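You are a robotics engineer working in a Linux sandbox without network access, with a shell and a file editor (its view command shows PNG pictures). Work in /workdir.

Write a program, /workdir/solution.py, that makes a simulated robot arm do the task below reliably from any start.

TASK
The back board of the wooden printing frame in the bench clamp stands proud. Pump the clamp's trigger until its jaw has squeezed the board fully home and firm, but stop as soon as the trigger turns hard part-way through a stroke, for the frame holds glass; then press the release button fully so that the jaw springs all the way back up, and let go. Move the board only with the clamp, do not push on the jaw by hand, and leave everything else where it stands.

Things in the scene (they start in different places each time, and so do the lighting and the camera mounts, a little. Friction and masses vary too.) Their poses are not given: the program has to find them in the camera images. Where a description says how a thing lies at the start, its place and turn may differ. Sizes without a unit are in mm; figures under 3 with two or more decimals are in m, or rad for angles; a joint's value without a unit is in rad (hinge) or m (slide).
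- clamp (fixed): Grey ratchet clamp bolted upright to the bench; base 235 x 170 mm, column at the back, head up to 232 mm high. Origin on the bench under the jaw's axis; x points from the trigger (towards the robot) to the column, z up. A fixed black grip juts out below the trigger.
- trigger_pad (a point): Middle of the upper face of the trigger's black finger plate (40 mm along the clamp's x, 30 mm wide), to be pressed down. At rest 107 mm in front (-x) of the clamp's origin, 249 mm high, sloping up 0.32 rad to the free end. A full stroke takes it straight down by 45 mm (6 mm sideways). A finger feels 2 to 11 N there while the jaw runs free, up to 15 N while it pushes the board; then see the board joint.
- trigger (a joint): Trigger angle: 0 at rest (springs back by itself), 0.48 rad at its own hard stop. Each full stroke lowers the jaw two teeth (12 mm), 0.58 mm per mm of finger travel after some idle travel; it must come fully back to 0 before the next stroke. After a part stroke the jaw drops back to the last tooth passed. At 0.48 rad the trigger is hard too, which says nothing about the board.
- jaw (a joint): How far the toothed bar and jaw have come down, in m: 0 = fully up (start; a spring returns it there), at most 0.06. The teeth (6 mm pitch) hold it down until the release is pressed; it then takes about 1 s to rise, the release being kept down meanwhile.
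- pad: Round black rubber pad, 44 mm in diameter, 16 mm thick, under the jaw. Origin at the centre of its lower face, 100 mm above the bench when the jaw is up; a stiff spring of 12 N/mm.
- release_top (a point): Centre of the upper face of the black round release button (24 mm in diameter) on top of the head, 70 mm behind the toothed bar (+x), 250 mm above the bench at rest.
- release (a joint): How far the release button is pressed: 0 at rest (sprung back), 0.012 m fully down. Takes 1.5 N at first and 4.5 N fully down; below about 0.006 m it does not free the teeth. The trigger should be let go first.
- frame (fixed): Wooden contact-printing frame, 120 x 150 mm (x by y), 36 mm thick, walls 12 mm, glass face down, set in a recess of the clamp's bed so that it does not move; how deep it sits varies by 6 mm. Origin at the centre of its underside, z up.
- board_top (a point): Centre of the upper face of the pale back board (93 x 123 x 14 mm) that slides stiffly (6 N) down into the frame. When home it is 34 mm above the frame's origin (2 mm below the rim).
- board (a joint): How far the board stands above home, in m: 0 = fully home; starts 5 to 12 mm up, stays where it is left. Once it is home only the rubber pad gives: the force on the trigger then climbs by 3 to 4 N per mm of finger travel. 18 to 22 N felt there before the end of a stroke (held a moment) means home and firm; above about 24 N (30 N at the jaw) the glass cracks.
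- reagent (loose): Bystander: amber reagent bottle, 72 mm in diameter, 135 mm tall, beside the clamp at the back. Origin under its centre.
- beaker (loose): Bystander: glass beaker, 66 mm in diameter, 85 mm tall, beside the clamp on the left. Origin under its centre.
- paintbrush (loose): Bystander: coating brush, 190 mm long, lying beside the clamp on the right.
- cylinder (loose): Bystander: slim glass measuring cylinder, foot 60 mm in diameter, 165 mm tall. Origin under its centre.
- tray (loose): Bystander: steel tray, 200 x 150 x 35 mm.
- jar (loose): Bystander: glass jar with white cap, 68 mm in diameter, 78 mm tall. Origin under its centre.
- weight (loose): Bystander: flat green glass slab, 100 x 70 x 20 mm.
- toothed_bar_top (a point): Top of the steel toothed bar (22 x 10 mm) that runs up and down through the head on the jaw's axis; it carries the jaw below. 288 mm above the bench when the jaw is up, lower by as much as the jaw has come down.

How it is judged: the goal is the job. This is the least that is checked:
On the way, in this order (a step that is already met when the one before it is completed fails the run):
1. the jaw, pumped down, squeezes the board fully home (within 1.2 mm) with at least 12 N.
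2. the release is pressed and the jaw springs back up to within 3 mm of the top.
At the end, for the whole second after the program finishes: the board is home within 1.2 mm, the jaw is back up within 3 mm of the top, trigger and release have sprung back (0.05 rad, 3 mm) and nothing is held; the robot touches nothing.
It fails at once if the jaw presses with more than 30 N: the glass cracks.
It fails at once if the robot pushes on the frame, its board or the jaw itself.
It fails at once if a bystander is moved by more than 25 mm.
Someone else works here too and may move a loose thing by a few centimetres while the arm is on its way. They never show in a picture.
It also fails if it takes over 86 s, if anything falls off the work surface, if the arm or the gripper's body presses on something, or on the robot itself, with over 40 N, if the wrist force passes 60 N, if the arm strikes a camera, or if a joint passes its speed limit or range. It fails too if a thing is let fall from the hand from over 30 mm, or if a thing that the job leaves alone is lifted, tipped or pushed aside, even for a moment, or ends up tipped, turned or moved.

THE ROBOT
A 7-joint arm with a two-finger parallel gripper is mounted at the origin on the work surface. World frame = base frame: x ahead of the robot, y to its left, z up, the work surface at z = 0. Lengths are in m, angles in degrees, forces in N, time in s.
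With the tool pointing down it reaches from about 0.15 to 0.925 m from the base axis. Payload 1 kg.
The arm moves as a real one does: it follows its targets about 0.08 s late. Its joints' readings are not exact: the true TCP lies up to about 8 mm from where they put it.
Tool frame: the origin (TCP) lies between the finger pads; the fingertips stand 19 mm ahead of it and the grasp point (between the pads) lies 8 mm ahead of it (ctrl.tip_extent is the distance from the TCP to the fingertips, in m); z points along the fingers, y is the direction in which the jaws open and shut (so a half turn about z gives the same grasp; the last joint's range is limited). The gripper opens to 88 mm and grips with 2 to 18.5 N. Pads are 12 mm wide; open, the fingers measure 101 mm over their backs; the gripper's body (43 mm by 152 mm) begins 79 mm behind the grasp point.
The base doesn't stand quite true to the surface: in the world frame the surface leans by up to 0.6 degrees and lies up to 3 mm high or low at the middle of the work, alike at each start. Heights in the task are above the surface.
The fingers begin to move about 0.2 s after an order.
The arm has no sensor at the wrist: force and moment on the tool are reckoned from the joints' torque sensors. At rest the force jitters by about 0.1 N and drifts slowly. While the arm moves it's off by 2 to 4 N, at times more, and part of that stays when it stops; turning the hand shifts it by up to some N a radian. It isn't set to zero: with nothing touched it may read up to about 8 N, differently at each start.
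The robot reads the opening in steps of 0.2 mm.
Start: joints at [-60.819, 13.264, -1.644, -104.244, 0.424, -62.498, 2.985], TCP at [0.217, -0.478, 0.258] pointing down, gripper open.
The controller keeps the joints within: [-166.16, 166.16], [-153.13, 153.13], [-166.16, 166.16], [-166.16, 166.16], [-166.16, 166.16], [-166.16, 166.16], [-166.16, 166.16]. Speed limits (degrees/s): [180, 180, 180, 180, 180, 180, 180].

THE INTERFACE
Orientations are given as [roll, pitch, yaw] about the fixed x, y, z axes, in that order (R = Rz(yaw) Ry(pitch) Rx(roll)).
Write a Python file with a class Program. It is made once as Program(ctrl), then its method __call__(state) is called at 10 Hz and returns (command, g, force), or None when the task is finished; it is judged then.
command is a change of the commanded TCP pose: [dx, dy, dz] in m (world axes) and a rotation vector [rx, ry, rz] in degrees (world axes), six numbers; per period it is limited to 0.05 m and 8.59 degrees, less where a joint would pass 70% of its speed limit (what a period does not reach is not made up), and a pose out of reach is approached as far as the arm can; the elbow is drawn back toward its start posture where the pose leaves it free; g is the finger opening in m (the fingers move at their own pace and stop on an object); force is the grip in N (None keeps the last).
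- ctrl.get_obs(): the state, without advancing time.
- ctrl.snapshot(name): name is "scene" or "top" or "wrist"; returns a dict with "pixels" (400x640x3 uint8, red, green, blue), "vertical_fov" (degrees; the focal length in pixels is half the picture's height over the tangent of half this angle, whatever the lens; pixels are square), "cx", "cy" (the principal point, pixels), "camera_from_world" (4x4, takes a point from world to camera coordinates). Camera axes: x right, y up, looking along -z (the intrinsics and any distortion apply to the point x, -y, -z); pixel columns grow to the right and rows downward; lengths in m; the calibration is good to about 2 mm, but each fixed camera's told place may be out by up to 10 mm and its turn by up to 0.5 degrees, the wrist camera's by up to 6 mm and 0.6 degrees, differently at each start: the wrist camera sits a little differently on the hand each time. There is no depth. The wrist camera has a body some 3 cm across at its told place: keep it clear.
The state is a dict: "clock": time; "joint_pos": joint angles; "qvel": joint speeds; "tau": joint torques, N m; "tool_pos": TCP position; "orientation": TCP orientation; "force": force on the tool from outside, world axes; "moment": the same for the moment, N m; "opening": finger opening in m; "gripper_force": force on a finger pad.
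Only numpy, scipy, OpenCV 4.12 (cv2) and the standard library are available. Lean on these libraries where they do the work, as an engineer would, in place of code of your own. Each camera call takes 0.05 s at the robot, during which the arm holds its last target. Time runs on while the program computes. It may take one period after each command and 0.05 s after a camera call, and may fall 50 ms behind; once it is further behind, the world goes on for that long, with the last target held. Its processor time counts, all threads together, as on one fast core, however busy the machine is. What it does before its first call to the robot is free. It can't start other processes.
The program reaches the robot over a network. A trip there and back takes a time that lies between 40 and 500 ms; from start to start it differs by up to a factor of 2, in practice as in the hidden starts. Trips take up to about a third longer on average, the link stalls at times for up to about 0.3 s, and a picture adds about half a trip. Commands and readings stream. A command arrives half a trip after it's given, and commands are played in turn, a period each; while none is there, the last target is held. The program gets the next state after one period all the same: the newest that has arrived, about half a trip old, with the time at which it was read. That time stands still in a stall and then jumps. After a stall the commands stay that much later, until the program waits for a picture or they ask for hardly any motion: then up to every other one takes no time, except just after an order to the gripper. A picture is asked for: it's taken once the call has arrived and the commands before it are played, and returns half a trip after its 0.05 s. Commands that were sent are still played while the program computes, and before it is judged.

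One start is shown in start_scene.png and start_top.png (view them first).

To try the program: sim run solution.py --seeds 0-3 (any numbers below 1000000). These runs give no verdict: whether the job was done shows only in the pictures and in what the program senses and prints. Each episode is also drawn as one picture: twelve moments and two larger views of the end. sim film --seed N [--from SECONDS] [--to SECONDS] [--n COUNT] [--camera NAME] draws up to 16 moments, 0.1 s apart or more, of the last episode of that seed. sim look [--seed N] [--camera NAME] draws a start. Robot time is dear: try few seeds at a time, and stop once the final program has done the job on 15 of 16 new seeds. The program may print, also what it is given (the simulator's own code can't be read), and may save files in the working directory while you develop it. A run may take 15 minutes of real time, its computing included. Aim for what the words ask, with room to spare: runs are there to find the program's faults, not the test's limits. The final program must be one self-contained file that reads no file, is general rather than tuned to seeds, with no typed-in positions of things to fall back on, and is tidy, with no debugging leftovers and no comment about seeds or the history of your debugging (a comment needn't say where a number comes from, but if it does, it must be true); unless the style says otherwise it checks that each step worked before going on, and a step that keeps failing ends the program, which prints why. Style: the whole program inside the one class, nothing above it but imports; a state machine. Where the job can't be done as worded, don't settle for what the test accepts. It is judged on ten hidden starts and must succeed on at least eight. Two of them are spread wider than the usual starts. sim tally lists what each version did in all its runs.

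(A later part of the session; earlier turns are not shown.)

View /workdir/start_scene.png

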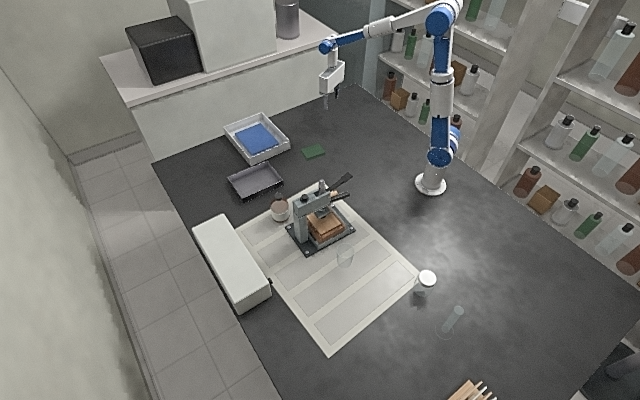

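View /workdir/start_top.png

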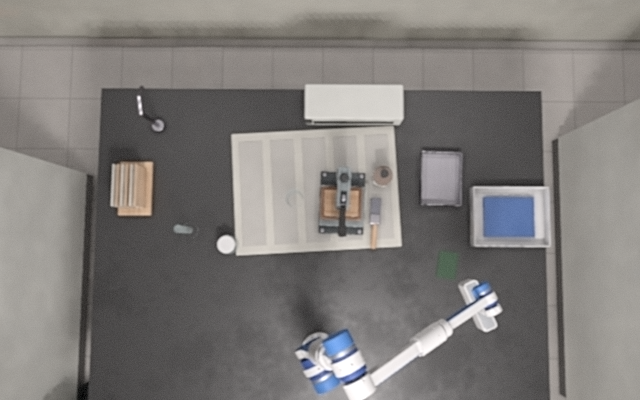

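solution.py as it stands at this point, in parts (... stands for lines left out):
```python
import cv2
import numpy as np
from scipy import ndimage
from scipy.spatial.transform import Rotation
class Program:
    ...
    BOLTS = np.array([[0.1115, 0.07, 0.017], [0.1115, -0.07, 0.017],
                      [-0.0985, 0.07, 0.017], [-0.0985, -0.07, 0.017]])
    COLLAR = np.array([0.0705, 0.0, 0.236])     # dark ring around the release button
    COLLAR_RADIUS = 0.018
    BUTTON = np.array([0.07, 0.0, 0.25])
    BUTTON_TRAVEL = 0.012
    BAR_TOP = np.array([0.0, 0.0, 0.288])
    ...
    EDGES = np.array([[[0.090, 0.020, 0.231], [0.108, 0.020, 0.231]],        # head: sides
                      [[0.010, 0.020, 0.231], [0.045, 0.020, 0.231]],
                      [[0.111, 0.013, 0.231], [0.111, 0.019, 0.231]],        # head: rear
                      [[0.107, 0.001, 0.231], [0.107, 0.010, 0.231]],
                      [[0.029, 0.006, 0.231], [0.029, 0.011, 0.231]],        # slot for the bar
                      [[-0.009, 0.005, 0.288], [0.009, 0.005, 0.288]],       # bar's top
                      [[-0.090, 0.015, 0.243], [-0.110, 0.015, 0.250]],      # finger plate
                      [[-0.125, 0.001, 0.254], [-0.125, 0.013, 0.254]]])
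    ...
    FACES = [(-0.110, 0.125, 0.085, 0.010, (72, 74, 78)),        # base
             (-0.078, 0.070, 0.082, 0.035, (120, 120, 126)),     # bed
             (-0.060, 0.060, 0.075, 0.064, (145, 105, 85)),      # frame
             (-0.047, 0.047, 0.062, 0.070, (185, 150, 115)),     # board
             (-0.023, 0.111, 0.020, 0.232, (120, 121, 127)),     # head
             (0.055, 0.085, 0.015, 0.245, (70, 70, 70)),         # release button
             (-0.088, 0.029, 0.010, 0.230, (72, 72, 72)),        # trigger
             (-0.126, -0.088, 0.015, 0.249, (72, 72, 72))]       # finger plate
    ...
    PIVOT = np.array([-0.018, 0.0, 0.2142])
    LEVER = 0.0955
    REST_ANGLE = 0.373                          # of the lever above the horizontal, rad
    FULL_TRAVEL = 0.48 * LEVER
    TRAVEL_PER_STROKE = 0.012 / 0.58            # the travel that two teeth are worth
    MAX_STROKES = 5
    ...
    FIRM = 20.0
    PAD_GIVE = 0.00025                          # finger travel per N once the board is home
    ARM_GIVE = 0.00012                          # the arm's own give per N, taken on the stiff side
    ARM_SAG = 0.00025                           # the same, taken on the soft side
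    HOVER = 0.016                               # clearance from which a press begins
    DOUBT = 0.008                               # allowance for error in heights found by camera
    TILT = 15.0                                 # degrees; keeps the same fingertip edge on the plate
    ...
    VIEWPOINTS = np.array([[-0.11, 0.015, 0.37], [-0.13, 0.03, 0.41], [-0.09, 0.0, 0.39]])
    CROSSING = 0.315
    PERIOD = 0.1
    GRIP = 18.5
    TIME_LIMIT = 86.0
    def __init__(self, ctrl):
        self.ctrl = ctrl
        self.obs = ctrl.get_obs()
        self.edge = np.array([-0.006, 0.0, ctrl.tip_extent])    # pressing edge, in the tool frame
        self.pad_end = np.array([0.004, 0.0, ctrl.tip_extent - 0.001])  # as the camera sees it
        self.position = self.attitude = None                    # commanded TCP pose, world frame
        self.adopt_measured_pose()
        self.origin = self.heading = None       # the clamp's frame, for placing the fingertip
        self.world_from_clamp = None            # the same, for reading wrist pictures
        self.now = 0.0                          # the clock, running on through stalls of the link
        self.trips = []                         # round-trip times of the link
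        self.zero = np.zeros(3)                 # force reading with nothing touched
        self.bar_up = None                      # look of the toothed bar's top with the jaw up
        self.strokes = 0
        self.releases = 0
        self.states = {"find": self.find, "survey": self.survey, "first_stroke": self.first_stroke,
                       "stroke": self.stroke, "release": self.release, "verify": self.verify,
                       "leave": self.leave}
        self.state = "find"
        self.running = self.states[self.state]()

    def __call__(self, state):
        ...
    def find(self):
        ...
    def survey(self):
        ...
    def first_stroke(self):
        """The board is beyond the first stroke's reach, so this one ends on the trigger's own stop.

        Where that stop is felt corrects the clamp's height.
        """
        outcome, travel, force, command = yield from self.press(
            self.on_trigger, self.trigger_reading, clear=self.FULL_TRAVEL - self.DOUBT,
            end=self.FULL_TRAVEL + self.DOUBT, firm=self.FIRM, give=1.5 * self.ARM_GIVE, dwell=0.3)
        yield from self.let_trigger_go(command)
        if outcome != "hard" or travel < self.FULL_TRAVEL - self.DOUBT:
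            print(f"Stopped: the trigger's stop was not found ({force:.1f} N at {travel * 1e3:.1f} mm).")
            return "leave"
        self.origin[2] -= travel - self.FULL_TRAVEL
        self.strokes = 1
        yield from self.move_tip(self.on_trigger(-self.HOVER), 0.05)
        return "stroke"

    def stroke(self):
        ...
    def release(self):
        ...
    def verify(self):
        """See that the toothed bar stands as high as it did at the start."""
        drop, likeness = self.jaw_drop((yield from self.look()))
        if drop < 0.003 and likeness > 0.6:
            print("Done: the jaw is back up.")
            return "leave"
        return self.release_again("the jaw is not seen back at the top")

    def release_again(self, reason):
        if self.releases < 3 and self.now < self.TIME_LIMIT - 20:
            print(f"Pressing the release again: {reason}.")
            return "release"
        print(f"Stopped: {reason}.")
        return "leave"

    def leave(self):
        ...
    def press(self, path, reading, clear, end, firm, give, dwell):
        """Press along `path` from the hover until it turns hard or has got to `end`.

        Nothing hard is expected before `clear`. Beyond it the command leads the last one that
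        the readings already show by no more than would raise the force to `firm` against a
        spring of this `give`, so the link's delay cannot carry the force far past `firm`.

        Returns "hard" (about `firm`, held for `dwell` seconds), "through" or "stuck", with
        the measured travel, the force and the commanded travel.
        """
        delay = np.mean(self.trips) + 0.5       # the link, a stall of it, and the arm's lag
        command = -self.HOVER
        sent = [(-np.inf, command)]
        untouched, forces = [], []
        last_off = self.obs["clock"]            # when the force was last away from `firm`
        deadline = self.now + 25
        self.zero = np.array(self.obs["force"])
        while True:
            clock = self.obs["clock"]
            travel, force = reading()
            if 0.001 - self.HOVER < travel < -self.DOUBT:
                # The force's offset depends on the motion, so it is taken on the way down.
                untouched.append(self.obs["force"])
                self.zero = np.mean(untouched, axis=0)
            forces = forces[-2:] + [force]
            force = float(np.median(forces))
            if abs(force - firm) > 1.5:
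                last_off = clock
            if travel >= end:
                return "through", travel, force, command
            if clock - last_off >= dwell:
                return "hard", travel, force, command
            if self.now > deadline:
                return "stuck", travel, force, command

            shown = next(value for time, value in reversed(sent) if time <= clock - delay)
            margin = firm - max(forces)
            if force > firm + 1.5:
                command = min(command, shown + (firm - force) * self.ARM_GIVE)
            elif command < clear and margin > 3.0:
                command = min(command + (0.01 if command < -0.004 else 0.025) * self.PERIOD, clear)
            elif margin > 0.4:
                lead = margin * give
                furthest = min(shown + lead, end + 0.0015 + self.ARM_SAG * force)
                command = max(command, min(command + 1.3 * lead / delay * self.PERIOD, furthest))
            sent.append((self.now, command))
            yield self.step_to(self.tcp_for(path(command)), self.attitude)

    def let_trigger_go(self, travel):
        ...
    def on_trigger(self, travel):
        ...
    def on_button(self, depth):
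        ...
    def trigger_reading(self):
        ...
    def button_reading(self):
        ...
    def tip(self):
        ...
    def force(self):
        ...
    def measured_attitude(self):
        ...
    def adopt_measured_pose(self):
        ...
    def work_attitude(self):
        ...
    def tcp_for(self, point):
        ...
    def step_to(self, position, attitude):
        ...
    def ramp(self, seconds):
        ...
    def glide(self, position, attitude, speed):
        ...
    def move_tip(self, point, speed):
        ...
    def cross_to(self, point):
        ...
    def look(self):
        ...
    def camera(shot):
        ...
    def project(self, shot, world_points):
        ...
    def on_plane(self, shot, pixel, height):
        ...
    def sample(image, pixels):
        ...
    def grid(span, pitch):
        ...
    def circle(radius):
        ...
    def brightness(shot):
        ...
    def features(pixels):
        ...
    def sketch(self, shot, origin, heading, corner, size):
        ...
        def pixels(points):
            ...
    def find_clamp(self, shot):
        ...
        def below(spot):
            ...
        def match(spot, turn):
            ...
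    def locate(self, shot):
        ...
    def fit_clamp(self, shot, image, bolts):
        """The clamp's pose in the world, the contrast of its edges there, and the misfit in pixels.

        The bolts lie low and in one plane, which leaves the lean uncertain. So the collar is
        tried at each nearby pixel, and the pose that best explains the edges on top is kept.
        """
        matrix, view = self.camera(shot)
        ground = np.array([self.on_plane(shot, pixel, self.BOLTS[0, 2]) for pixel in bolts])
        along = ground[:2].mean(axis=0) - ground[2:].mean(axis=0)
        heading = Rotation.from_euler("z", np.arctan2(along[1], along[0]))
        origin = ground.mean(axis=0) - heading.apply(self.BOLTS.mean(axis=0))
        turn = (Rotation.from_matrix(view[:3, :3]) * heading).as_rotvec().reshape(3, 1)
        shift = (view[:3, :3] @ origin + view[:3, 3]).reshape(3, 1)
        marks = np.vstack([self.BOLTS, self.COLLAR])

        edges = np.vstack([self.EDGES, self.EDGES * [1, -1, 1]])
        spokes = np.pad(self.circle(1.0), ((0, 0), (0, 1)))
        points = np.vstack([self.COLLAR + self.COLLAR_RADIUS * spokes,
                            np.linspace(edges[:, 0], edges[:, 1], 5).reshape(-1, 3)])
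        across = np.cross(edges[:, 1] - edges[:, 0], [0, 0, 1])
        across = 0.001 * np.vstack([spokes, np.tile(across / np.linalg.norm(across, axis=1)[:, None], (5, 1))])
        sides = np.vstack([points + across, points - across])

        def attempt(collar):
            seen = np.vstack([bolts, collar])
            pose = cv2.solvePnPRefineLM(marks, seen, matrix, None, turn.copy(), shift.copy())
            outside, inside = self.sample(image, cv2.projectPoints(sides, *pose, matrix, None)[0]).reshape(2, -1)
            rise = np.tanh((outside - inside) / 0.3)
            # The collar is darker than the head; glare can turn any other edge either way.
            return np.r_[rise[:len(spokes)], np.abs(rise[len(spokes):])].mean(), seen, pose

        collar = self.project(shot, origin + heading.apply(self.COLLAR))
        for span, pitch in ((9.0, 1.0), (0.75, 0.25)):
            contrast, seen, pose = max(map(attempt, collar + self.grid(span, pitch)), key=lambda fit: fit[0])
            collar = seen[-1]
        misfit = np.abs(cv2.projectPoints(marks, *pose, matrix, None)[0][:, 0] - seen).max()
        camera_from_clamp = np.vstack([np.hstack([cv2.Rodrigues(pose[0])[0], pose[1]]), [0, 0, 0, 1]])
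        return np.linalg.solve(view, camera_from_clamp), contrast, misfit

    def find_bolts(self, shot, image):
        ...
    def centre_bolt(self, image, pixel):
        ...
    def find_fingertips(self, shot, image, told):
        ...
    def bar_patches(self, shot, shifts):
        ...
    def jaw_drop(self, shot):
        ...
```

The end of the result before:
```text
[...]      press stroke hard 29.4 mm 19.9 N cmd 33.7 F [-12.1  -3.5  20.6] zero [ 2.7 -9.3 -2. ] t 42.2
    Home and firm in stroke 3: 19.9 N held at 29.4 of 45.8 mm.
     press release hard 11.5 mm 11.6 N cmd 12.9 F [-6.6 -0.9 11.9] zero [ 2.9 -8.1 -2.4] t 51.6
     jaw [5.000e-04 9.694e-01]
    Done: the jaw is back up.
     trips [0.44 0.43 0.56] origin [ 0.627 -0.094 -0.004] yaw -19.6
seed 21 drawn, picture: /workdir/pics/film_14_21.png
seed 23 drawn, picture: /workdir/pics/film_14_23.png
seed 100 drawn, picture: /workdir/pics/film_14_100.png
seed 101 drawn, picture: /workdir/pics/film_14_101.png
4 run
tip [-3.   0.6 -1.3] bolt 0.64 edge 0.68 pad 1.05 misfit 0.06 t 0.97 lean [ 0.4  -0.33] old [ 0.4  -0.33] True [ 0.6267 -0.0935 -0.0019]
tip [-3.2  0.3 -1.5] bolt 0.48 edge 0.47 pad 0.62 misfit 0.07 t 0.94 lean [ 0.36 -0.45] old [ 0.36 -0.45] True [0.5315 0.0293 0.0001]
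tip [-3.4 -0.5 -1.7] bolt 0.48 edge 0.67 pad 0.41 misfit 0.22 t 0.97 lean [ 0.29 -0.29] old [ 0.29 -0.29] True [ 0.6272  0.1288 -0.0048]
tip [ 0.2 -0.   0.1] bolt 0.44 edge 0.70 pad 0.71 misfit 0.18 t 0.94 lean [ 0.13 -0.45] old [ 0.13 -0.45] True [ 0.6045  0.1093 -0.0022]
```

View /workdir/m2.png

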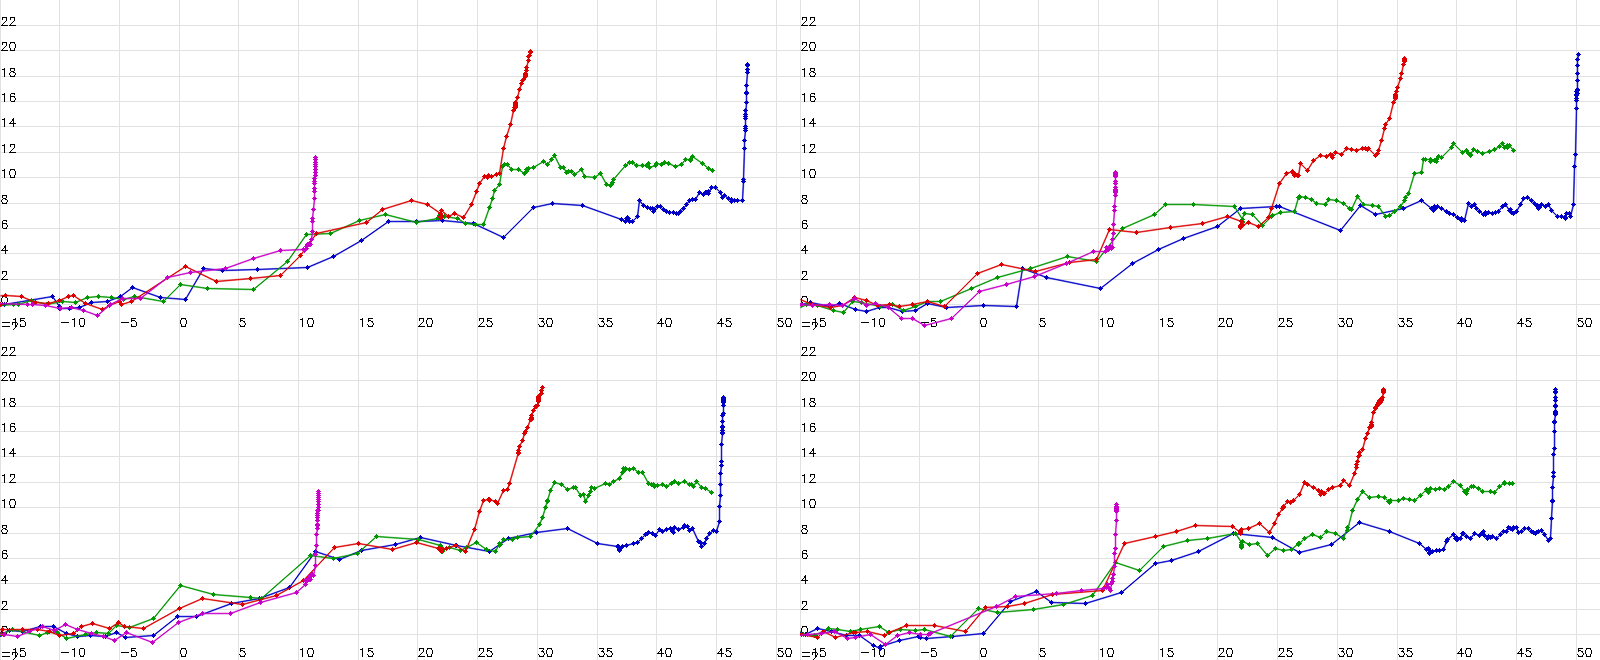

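```bash
cd /workdir; python3 - <<'E'
s=open('solution.py').read()
def R(a,b):
    global s
    assert s.count(a)==1,a; s=s.replace(a,b)
R("end=self.FULL_TRAVEL + self.DOUBT, firm=self.FIRM, give=1.5 * self.ARM_GIVE, dwell=0.3)","end=self.FULL_TRAVEL + 1.5 * self.DOUBT, firm=self.FIRM, give=1.5 * self.ARM_GIVE, dwell=0.3)")
R("likeness > 0.6","likeness > 0.5")
R("self.TIME_LIMIT - 20","self.TIME_LIMIT - 22")
R('''        across = 0.001 * np.vstack([spokes, np.tile(across / np.linalg.norm(across, axis=1)[:, None], (5, 1))])
''','''        across /= np.linalg.norm(across, axis=1, keepdims=True)
        across = 0.001 * np.vstack([spokes, np.tile(across, (5, 1))])
''')
R('''            outside, inside = self.sample(image, cv2.projectPoints(sides, *pose, matrix, None)[0]).reshape(2, -1)
''','''            pixels = cv2.projectPoints(sides, *pose, matrix, None)[0]
            outside, inside = self.sample(image, pixels).reshape(2, -1)
''')
R('''            shown = next(value for time''','''            shown = next(value for time''')
R('''        self.pad_end = np.array([0.004, 0.0, ctrl.tip_extent - 0.001])  # as the camera sees it
''','''        self.pad_end = np.array([0.004, 0.0, ctrl.tip_extent - 0.001])  # the edge the camera sees
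''')
R('''        self.origin = self.heading = None       # the clamp's frame, for placing the fingertip
''','''        self.origin = self.heading = None       # the clamp's frame, for placing the fingertip
''')
R('''                command = min(command, shown + (firm - force) * self.ARM_GIVE)
            elif command < clear and margin > 3.0:
''','''                # Too hard: ease off.
                command = min(command, shown + (firm - force) * self.ARM_GIVE)
            elif command < clear and margin > 3.0:
                # Gently up to the touch, then quickly.
''')
R('''            elif margin > 0.4:
''','''            elif margin > 0.4:
                # By feel, and no further past `end` than the arm's sag calls for.
''')
open('solution.py','w').write(s)
E
sed -n 40,262p solution.py; awk 'length>112' solution.py; sim run solution.py --seeds 200-205
```

```text
             (-0.023, 0.111, 0.020, 0.232, (120, 121, 127)),     # head
             (0.055, 0.085, 0.015, 0.245, (70, 70, 70)),         # release button
             (-0.088, 0.029, 0.010, 0.230, (72, 72, 72)),        # trigger
             (-0.126, -0.088, 0.015, 0.249, (72, 72, 72))]       # finger plate

    # The trigger. Its travel is the arc that the middle of the finger plate has gone from rest.
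    PIVOT = np.array([-0.018, 0.0, 0.2142])
    LEVER = 0.0955
    REST_ANGLE = 0.373                          # of the lever above the horizontal, rad
    FULL_TRAVEL = 0.48 * LEVER
    TRAVEL_PER_STROKE = 0.012 / 0.58            # the travel that two teeth are worth
    MAX_STROKES = 5

    # Pressing.
    FIRM = 20.0
    PAD_GIVE = 0.00025                          # finger travel per N once the board is home
    ARM_GIVE = 0.00012                          # the arm's own give per N, taken on the stiff side
    ARM_SAG = 0.00025                           # the same, taken on the soft side
    HOVER = 0.016                               # clearance from which a press begins
    DOUBT = 0.008                               # allowance for error in heights found by camera
    TILT = 15.0                                 # degrees; keeps the same fingertip edge on the plate

    # Places for the fingertip: one per attempt at the survey, and the height for crossing the bar.
    VIEWPOINTS = np.array([[-0.11, 0.015, 0.37], [-0.13, 0.03, 0.41], [-0.09, 0.0, 0.39]])
    CROSSING = 0.315

    PERIOD = 0.1
    GRIP = 18.5
    TIME_LIMIT = 86.0

    def __init__(self, ctrl):
        self.ctrl = ctrl
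        self.obs = ctrl.get_obs()
        self.edge = np.array([-0.006, 0.0, ctrl.tip_extent])    # pressing edge, in the tool frame
        self.pad_end = np.array([0.004, 0.0, ctrl.tip_extent - 0.001])  # the edge the camera sees
        self.position = self.attitude = None                    # commanded TCP pose, world frame
        self.adopt_measured_pose()
        self.origin = self.heading = None       # the clamp's frame, for placing the fingertip
        self.world_from_clamp = None            # the same, for reading wrist pictures
        self.now = 0.0                          # the clock, running on through stalls of the link
        self.trips = []                         # round-trip times of the link
        self.zero = np.zeros(3)                 # force reading with nothing touched
        self.bar_up = None                      # look of the toothed bar's top with the jaw up
        self.strokes = 0
        self.releases = 0
        self.states = {"find": self.find, "survey": self.survey, "first_stroke": self.first_stroke,
                       "stroke": self.stroke, "release": self.release, "verify": self.verify,
                       "leave": self.leave}
        self.state = "find"
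        self.running = self.states[self.state]()

    def __call__(self, state):
        self.obs = state
        self.now = max(state["clock"], self.now + self.PERIOD)
        while self.state != "end":
            try:
                return next(self.running), 0.0, self.GRIP
            except StopIteration as finished:
                self.state = finished.value
                if self.state != "end":
                    self.running = self.states[self.state]()
        return None

    # ------------------------------------------------------------------ states

    def find(self):
        """Find the clamp roughly from overhead, and lift the hand above the clamp's height."""
        for _ in range(3):
            score, self.origin, self.heading = self.find_clamp(self.ctrl.snapshot("top"))
            if score > 0.35:
                lifted = np.r_[self.position[:2], self.VIEWPOINTS[0, 2]]
                yield from self.glide(lifted, self.attitude, 0.2)
                return "survey"
        print("Stopped: the overhead camera does not show the clamp.")
        return "end"

    def survey(self):
        """Locate the clamp exactly with the wrist camera, then wait above the trigger."""
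        for viewpoint in self.VIEWPOINTS:
            yield from self.move_tip(viewpoint, 0.25)
            shot = yield from self.look()
            self.adopt_measured_pose()
            if self.obs["opening"] < 0.003 and self.locate(shot):
                yield from self.move_tip(self.on_trigger(-self.HOVER), 0.12)
                self.bar_up = self.bar_patches((yield from self.look()), np.zeros((1, 3)))[0]
                return "first_stroke"
        print("Stopped: the wrist camera does not show the clamp and the shut fingers clearly.")
        return "end"

    def first_stroke(self):
        """The board is beyond the first stroke's reach, so this one ends on the trigger's own stop.

        Where that stop is felt corrects the clamp's height.
        """
        outcome, travel, force, command = yield from self.press(
            self.on_trigger, self.trigger_reading, clear=self.FULL_TRAVEL - self.DOUBT,
            end=self.FULL_TRAVEL + 1.5 * self.DOUBT, firm=self.FIRM, give=1.5 * self.ARM_GIVE, dwell=0.3)
        yield from self.let_trigger_go(command)
        if outcome != "hard" or travel < self.FULL_TRAVEL - self.DOUBT:
            print(f"Stopped: the trigger's stop was not found ({force:.1f} N at {travel * 1e3:.1f} mm).")
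            return "leave"
        self.origin[2] -= travel - self.FULL_TRAVEL
        self.strokes = 1
        yield from self.move_tip(self.on_trigger(-self.HOVER), 0.05)
        return "stroke"

    def stroke(self):
        """One stroke: quick as far as the jaw has been before, then by feel."""
        outcome, travel, force, command = yield from self.press(
            self.on_trigger, self.trigger_reading,
            clear=self.FULL_TRAVEL - self.TRAVEL_PER_STROKE - 0.002, end=self.FULL_TRAVEL - 0.001,
            firm=self.FIRM, give=self.PAD_GIVE + self.ARM_GIVE, dwell=0.8)
        yield from self.let_trigger_go(command)
        self.strokes += 1
        if outcome == "hard":
            print(f"Home and firm in stroke {self.strokes}: {force:.1f} N held at "
                  f"{travel * 1e3:.1f} of {self.FULL_TRAVEL * 1e3:.1f} mm.")
            return "release"
        if outcome != "through" or force < 3.0:
            print(f"Stopped: stroke {self.strokes} went wrong ({force:.1f} N at {travel * 1e3:.1f} mm).")
            return "leave"
        if self.strokes == self.MAX_STROKES:
            print("Stopped: the jaw is at the end of its travel and the trigger has not turned hard.")
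            return "leave"
        return "stroke"

    def release(self):
        """Press the button down to its stop and keep it there while the jaw rises."""
        self.releases += 1
        yield from self.cross_to(self.on_button(-self.HOVER))
        outcome, depth, force, _ = yield from self.press(
            self.on_button, self.button_reading, clear=self.BUTTON_TRAVEL - 0.001,
            end=self.BUTTON_TRAVEL + self.DOUBT, firm=11.0, give=2.5 * self.ARM_GIVE, dwell=1.2)
        yield from self.cross_to(self.on_trigger(-self.HOVER))
        if outcome == "hard" and depth > self.BUTTON_TRAVEL - 0.003:
            return "verify"
        return self.release_again(f"the button did not bottom out ({force:.1f} N at {depth * 1e3:.1f} mm)")

    def verify(self):
        """See that the toothed bar stands as high as it did at the start."""
        drop, likeness = self.jaw_drop((yield from self.look()))
        if drop < 0.003 and likeness > 0.5:
            print("Done: the jaw is back up.")
            return "leave"
        return self.release_again("the jaw is not seen back at the top")

    def release_again(self, reason):
        if self.releases < 3 and self.now < self.TIME_LIMIT - 22:
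            print(f"Pressing the release again: {reason}.")
            return "release"
        print(f"Stopped: {reason}.")
        return "leave"

    def leave(self):
        """Rise clear of the trigger."""
        yield from self.glide(self.position + [0, 0, 0.05], self.attitude, 0.1)
        return "end"

    # ------------------------------------------------------------------ pressing

    def press(self, path, reading, clear, end, firm, give, dwell):
        """Press along `path` from the hover until it turns hard or has got to `end`.

        Nothing hard is expected before `clear`. Beyond it the command leads the last one that
        the readings already show by no more than would raise the force to `firm` against a
        spring of this `give`, so the link's delay cannot carry the force far past `firm`.

        Returns "hard" (about `firm`, held for `dwell` seconds), "through" or "stuck", with
        the measured travel, the force and the commanded travel.
        """
        delay = np.mean(self.trips) + 0.5       # the link, a stall of it, and the arm's lag
        command = -self.HOVER
        sent = [(-np.inf, command)]
        untouched, forces = [], []
        last_off = self.obs["clock"]            # when the force was last away from `firm`
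        deadline = self.now + 25
        self.zero = np.array(self.obs["force"])
        while True:
            clock = self.obs["clock"]
            travel, force = reading()
            if 0.001 - self.HOVER < travel < -self.DOUBT:
                # The force's offset depends on the motion, so it is taken on the way down.
                untouched.append(self.obs["force"])
                self.zero = np.mean(untouched, axis=0)
            forces = forces[-2:] + [force]
            force = float(np.median(forces))
            if abs(force - firm) > 1.5:
                last_off = clock
            if travel >= end:
                return "through", travel, force, command
            if clock - last_off >= dwell:
                return "hard", travel, force, command
            if self.now > deadline:
                return "stuck", travel, force, command

            shown = next(value for time, value in reversed(sent) if time <= clock - delay)
            margin = firm - max(forces)
            if force > firm + 1.5:
                # Too hard: ease off.
                command = min(command, shown + (firm - force) * self.ARM_GIVE)
            elif command < clear and margin > 3.0:
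                # Gently up to the touch, then quickly.
                command = min(command + (0.01 if command < -0.004 else 0.025) * self.PERIOD, clear)
            elif margin > 0.4:
                # By feel, and no further past `end` than the arm's sag calls for.
                lead = margin * give
                furthest = min(shown + lead, end + 0.0015 + self.ARM_SAG * force)
                command = max(command, min(command + 1.3 * lead / delay * self.PERIOD, furthest))
            sent.append((self.now, command))
            yield self.step_to(self.tcp_for(path(command)), self.attitude)

    def let_trigger_go(self, travel):
        """Follow the trigger back up, and on until the finger is clear of it."""
        for u in self.ramp((travel + self.HOVER) / 0.05):
            point = self.on_trigger(travel - u * (travel + self.HOVER))
            yield self.step_to(self.tcp_for(point), self.attitude)
        while self.trigger_reading()[0] > 0.002 - self.HOVER and self.now < self.TIME_LIMIT:
            yield np.zeros(6)

    def on_trigger(self, travel):
        angle = self.REST_ANGLE - travel / self.LEVER
        return self.PIVOT + self.LEVER * np.array([-np.cos(angle), 0.0, np.sin(angle)])

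seed 200: ran (52.79 s, 1.67 s of it while the program computed)
  peaks (forces smoothed over 0.04 s; joint_speed as a share of its limit): {'wrist_N': 21.46, 'joint_speed': 0.18}
  printed:
    Home and firm in stroke 3: 18.7 N held at 32.2 of 45.8 mm.
    Done: the jaw is back up.
seed 201: ran (61.72 s, 1.7 s of it while the program computed)
  peaks (forces smoothed over 0.04 s; joint_speed as a share of its limit): {'wrist_N': 22.7, 'joint_speed': 0.19}
  printed:
    Home and firm in stroke 3: 19.3 N held at 36.8 of 45.8 mm.
    Done: the jaw is back up.
seed 202: ran (52.62 s, 1.76 s of it while the program computed)
  peaks (forces smoothed over 0.04 s; joint_speed as a share of its limit): {'wrist_N': 21.83, 'joint_speed': 0.19}
  printed:
    Home and firm in stroke 3: 19.0 N held at 32.3 of 45.8 mm.
    Done: the jaw is back up.
seed 203: ran (54.85 s, 1.77 s of it while the program computed)
  peaks (forces smoothed over 0.04 s; joint_speed as a share of its limit): {'wrist_N': 23.33, 'joint_speed': 0.18}
  printed:
    Home and firm in stroke 3: 19.4 N held at 32.1 of 45.8 mm.
    Done: the jaw is back up.
seed 204: ran (57.86 s, 1.62 s of it while the program computed)
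  peaks (forces smoothed over 0.04 s; joint_speed as a share of its limit): {'wrist_N': 21.63, 'joint_speed': 0.19}
  printed:
    Home and firm in stroke 3: 19.0 N held at 37.4 of 45.8 mm.
    Done: the jaw is back up.
seed 205: ran (60.49 s, 1.46 s of it while the program computed)
  peaks (forces smoothed over 0.04 s; joint_speed as a share of its limit): {'wrist_N': 23.25, 'joint_speed': 0.18}
  printed:
    Home and firm in stroke 3: 19.3 N held at 33.5 of 45.8 mm.
    Done: the jaw is back up.
seed 200 drawn, picture: /workdir/pics/film_20_200.png
seed 201 drawn, picture: /workdir/pics/film_20_201.png
seed 202 drawn, picture: /workdir/pics/film_20_202.png
seed 203 drawn, picture: /workdir/pics/film_20_203.png
seed 204 drawn, picture: /workdir/pics/film_20_204.png
seed 205 drawn, picture: /workdir/pics/film_20_205.png
6 run
```

View /workdir/pics/film_20_201.png

```bash
cd /workdir; sim run solution.py --seeds 206-210 | grep -v drawn; sim run solution.py --seeds 211-215 | grep -v drawn; ls pics | grep '_2[01][0-9].png'
```

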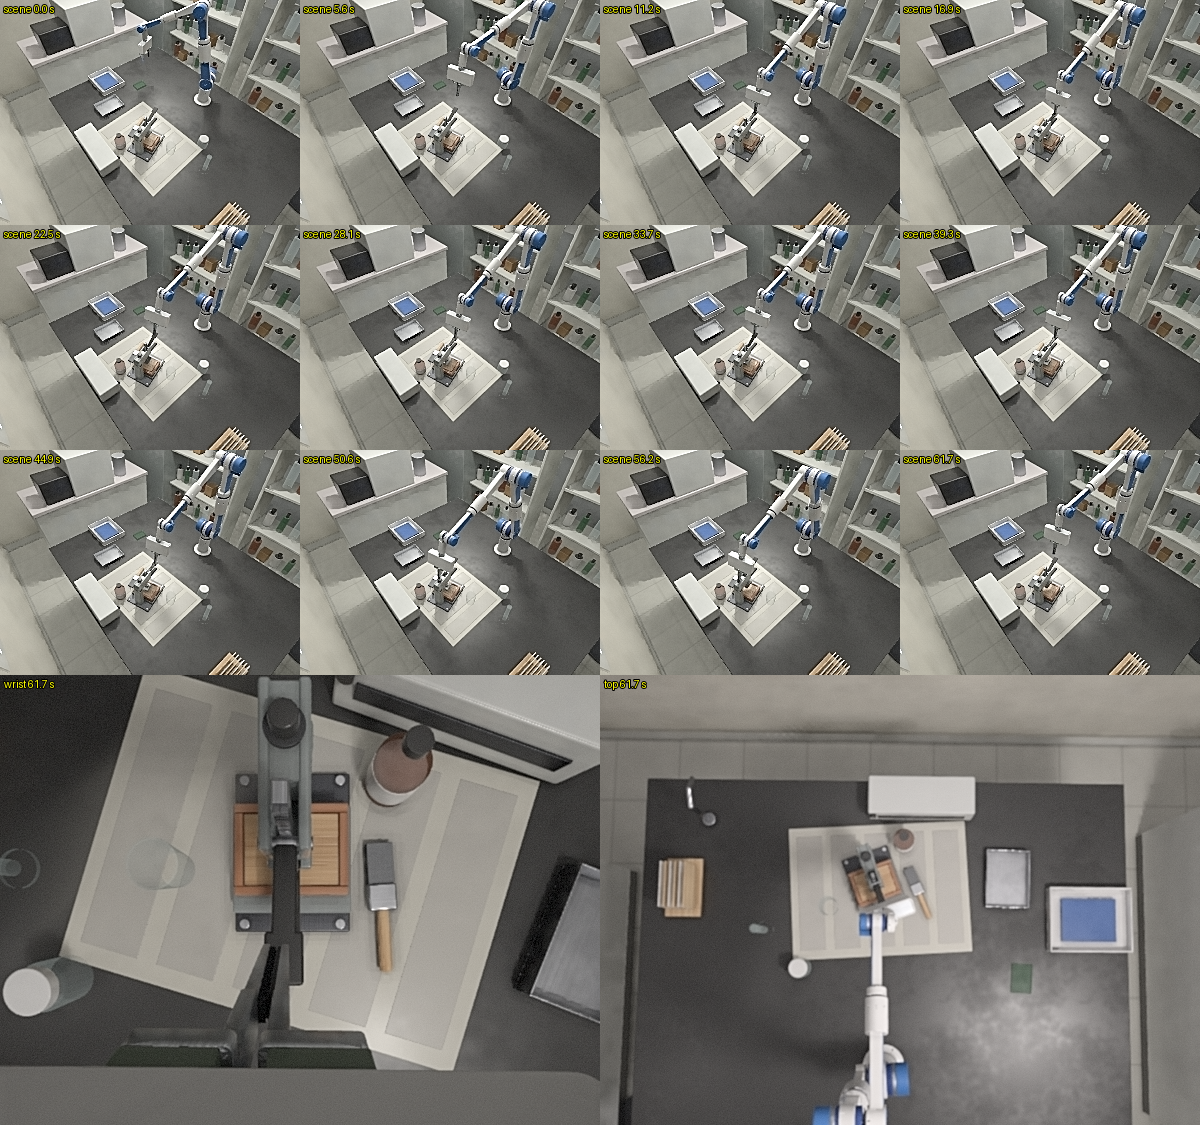

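```text
seed 206: ran (56.47 s, 1.68 s of it while the program computed)
  peaks (forces smoothed over 0.04 s; joint_speed as a share of its limit): {'wrist_N': 21.83, 'joint_speed': 0.19}
  printed:
    Home and firm in stroke 3: 18.7 N held at 28.9 of 45.8 mm.
    Done: the jaw is back up.
seed 207: ran (57.63 s, 1.72 s of it while the program computed)
  peaks (forces smoothed over 0.04 s; joint_speed as a share of its limit): {'wrist_N': 23.6, 'joint_speed': 0.19}
  printed:
    Home and firm in stroke 3: 19.1 N held at 29.6 of 45.8 mm.
    Done: the jaw is back up.
seed 208: ran (54.19 s, 1.73 s of it while the program computed)
  peaks (forces smoothed over 0.04 s; joint_speed as a share of its limit): {'wrist_N': 23.69, 'joint_speed': 0.19}
  printed:
    Home and firm in stroke 3: 19.4 N held at 29.6 of 45.8 mm.
    Done: the jaw is back up.
seed 209: ran (60.12 s, 1.68 s of it while the program computed)
  peaks (forces smoothed over 0.04 s; joint_speed as a share of its limit): {'wrist_N': 20.92, 'joint_speed': 0.18}
  printed:
    Home and firm in stroke 3: 18.9 N held at 29.9 of 45.8 mm.
    Done: the jaw is back up.
seed 210: ran (54.71 s, 1.69 s of it while the program computed)
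  peaks (forces smoothed over 0.04 s; joint_speed as a share of its limit): {'wrist_N': 22.42, 'joint_speed': 0.19}
  printed:
    Home and firm in stroke 3: 18.8 N held at 33.6 of 45.8 mm.
    Done: the jaw is back up.
5 run
seed 211: ran (56.85 s, 1.78 s of it while the program computed)
  peaks (forces smoothed over 0.04 s; joint_speed as a share of its limit): {'wrist_N': 21.64, 'joint_speed': 0.19}
  printed:
    Home and firm in stroke 3: 19.0 N held at 28.3 of 45.8 mm.
    Done: the jaw is back up.
seed 212: ran (50.23 s, 1.79 s of it while the program computed)
  peaks (forces smoothed over 0.04 s; joint_speed as a share of its limit): {'wrist_N': 24.29, 'joint_speed': 0.19}
  printed:
    Home and firm in stroke 3: 19.2 N held at 28.5 of 45.8 mm.
    Done: the jaw is back up.
seed 213: ran (51.26 s, 1.77 s of it while the program computed)
  peaks (forces smoothed over 0.04 s; joint_speed as a share of its limit): {'wrist_N': 23.33, 'joint_speed': 0.19}
  printed:
    Home and firm in stroke 3: 19.3 N held at 29.4 of 45.8 mm.
    Done: the jaw is back up.
seed 214: ran (54.04 s, 1.74 s of it while the program computed)
  peaks (forces smoothed over 0.04 s; joint_speed as a share of its limit): {'wrist_N': 21.73, 'joint_speed': 0.19}
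  printed:
    Home and firm in stroke 3: 19.2 N held at 28.4 of 45.8 mm.
    Done: the jaw is back up.
seed 215: ran (59.04 s, 1.67 s of it while the program computed)
  peaks (forces smoothed over 0.04 s; joint_speed as a share of its limit): {'wrist_N': 20.7, 'joint_speed': 0.19}
  printed:
    Home and firm in stroke 3: 18.9 N held at 33.1 of 45.8 mm.
    Done: the jaw is back up.
5 run
film_20_200.png
film_20_201.png
film_20_202.png
film_20_203.png
film_20_204.png
film_20_205.png
film_25_206.png
film_25_207.png
film_25_208.png
film_25_209.png
film_25_210.png
film_30_211.png
film_30_212.png
film_30_213.png
film_30_214.png
film_30_215.png
```

```bash
cd /workdir; python3 -c "
import cv2,glob,numpy as np
fs=sorted(glob.glob('pics/film_*_2[01][0-9].png'),key=lambda f:f[-7:])
ims=[cv2.resize(cv2.imread(f)[675:1025,195:395],None,fx=1.2,fy=1.2,interpolation=cv2.INTER_CUBIC) for f in fs]
cv2.imwrite('m.png',np.vstack([np.hstack(ims[:8]),np.hstack(ims[8:])]))"; sim tally; grep -n -i -E "seed|debug|dbg|open\(|pickle" solution.py
```

View /workdir/m.png

```text
version 1, p0.py: 1 runs, on seeds 1; peak wrist force 0 N, highest fall 0 mm, largest shift of a thing to be left alone 0 mm
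version 2, p1.py: 1 runs, on seeds 1; peak wrist force 1 N, highest fall 0 mm, largest shift of a thing to be left alone 0 mm
version 3, p2.py: 1 runs, on seeds 1; peak wrist force 26 N, highest fall 0 mm, largest shift of a thing to be left alone 0 mm
version 4, dev.py: 3 runs, on seeds 0,2-3; peak wrist force 23 N, highest fall 0 mm, largest shift of a thing to be left alone 0 mm
version 5, dev.py: 4 runs, on seeds 7,12,17,23; peak wrist force 23 N, highest fall 0 mm, largest shift of a thing to be left alone 0 mm
version 6, dev.py: 4 runs, on seeds 21,23,100-101; peak wrist force 24 N, highest fall 0 mm, largest shift of a thing to be left alone 0 mm
version 7, solution.py as it stands: 16 runs, on seeds 200-215; peak wrist force 24 N, highest fall 0 mm, largest shift of a thing to be left alone 0 mm
```

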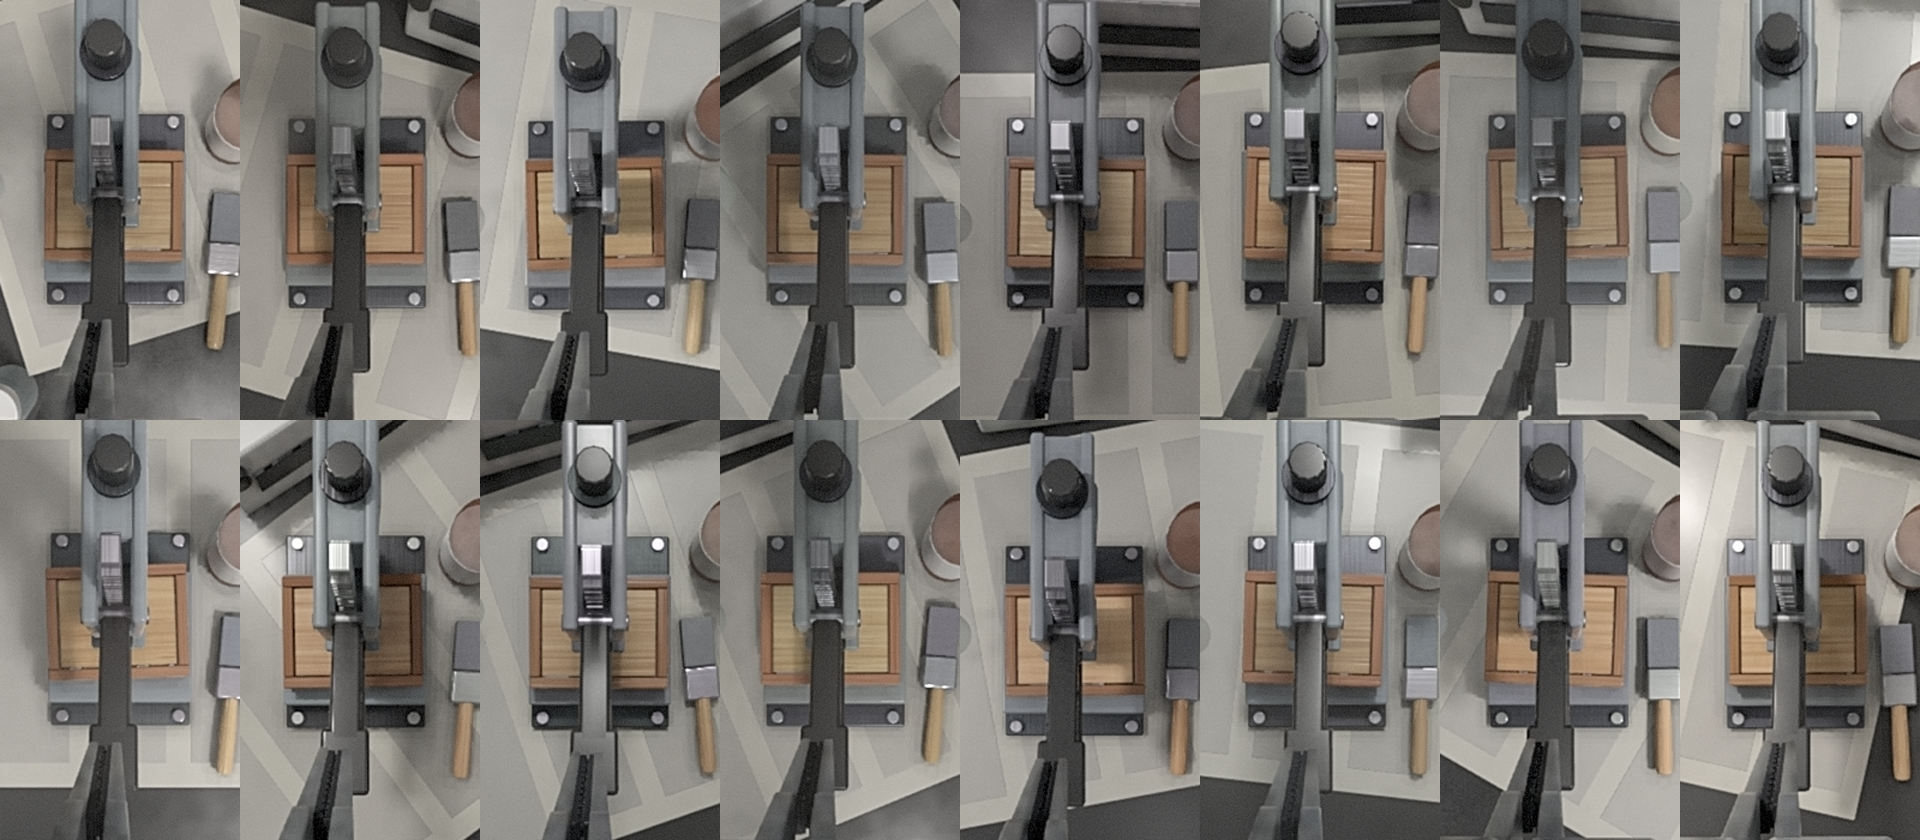

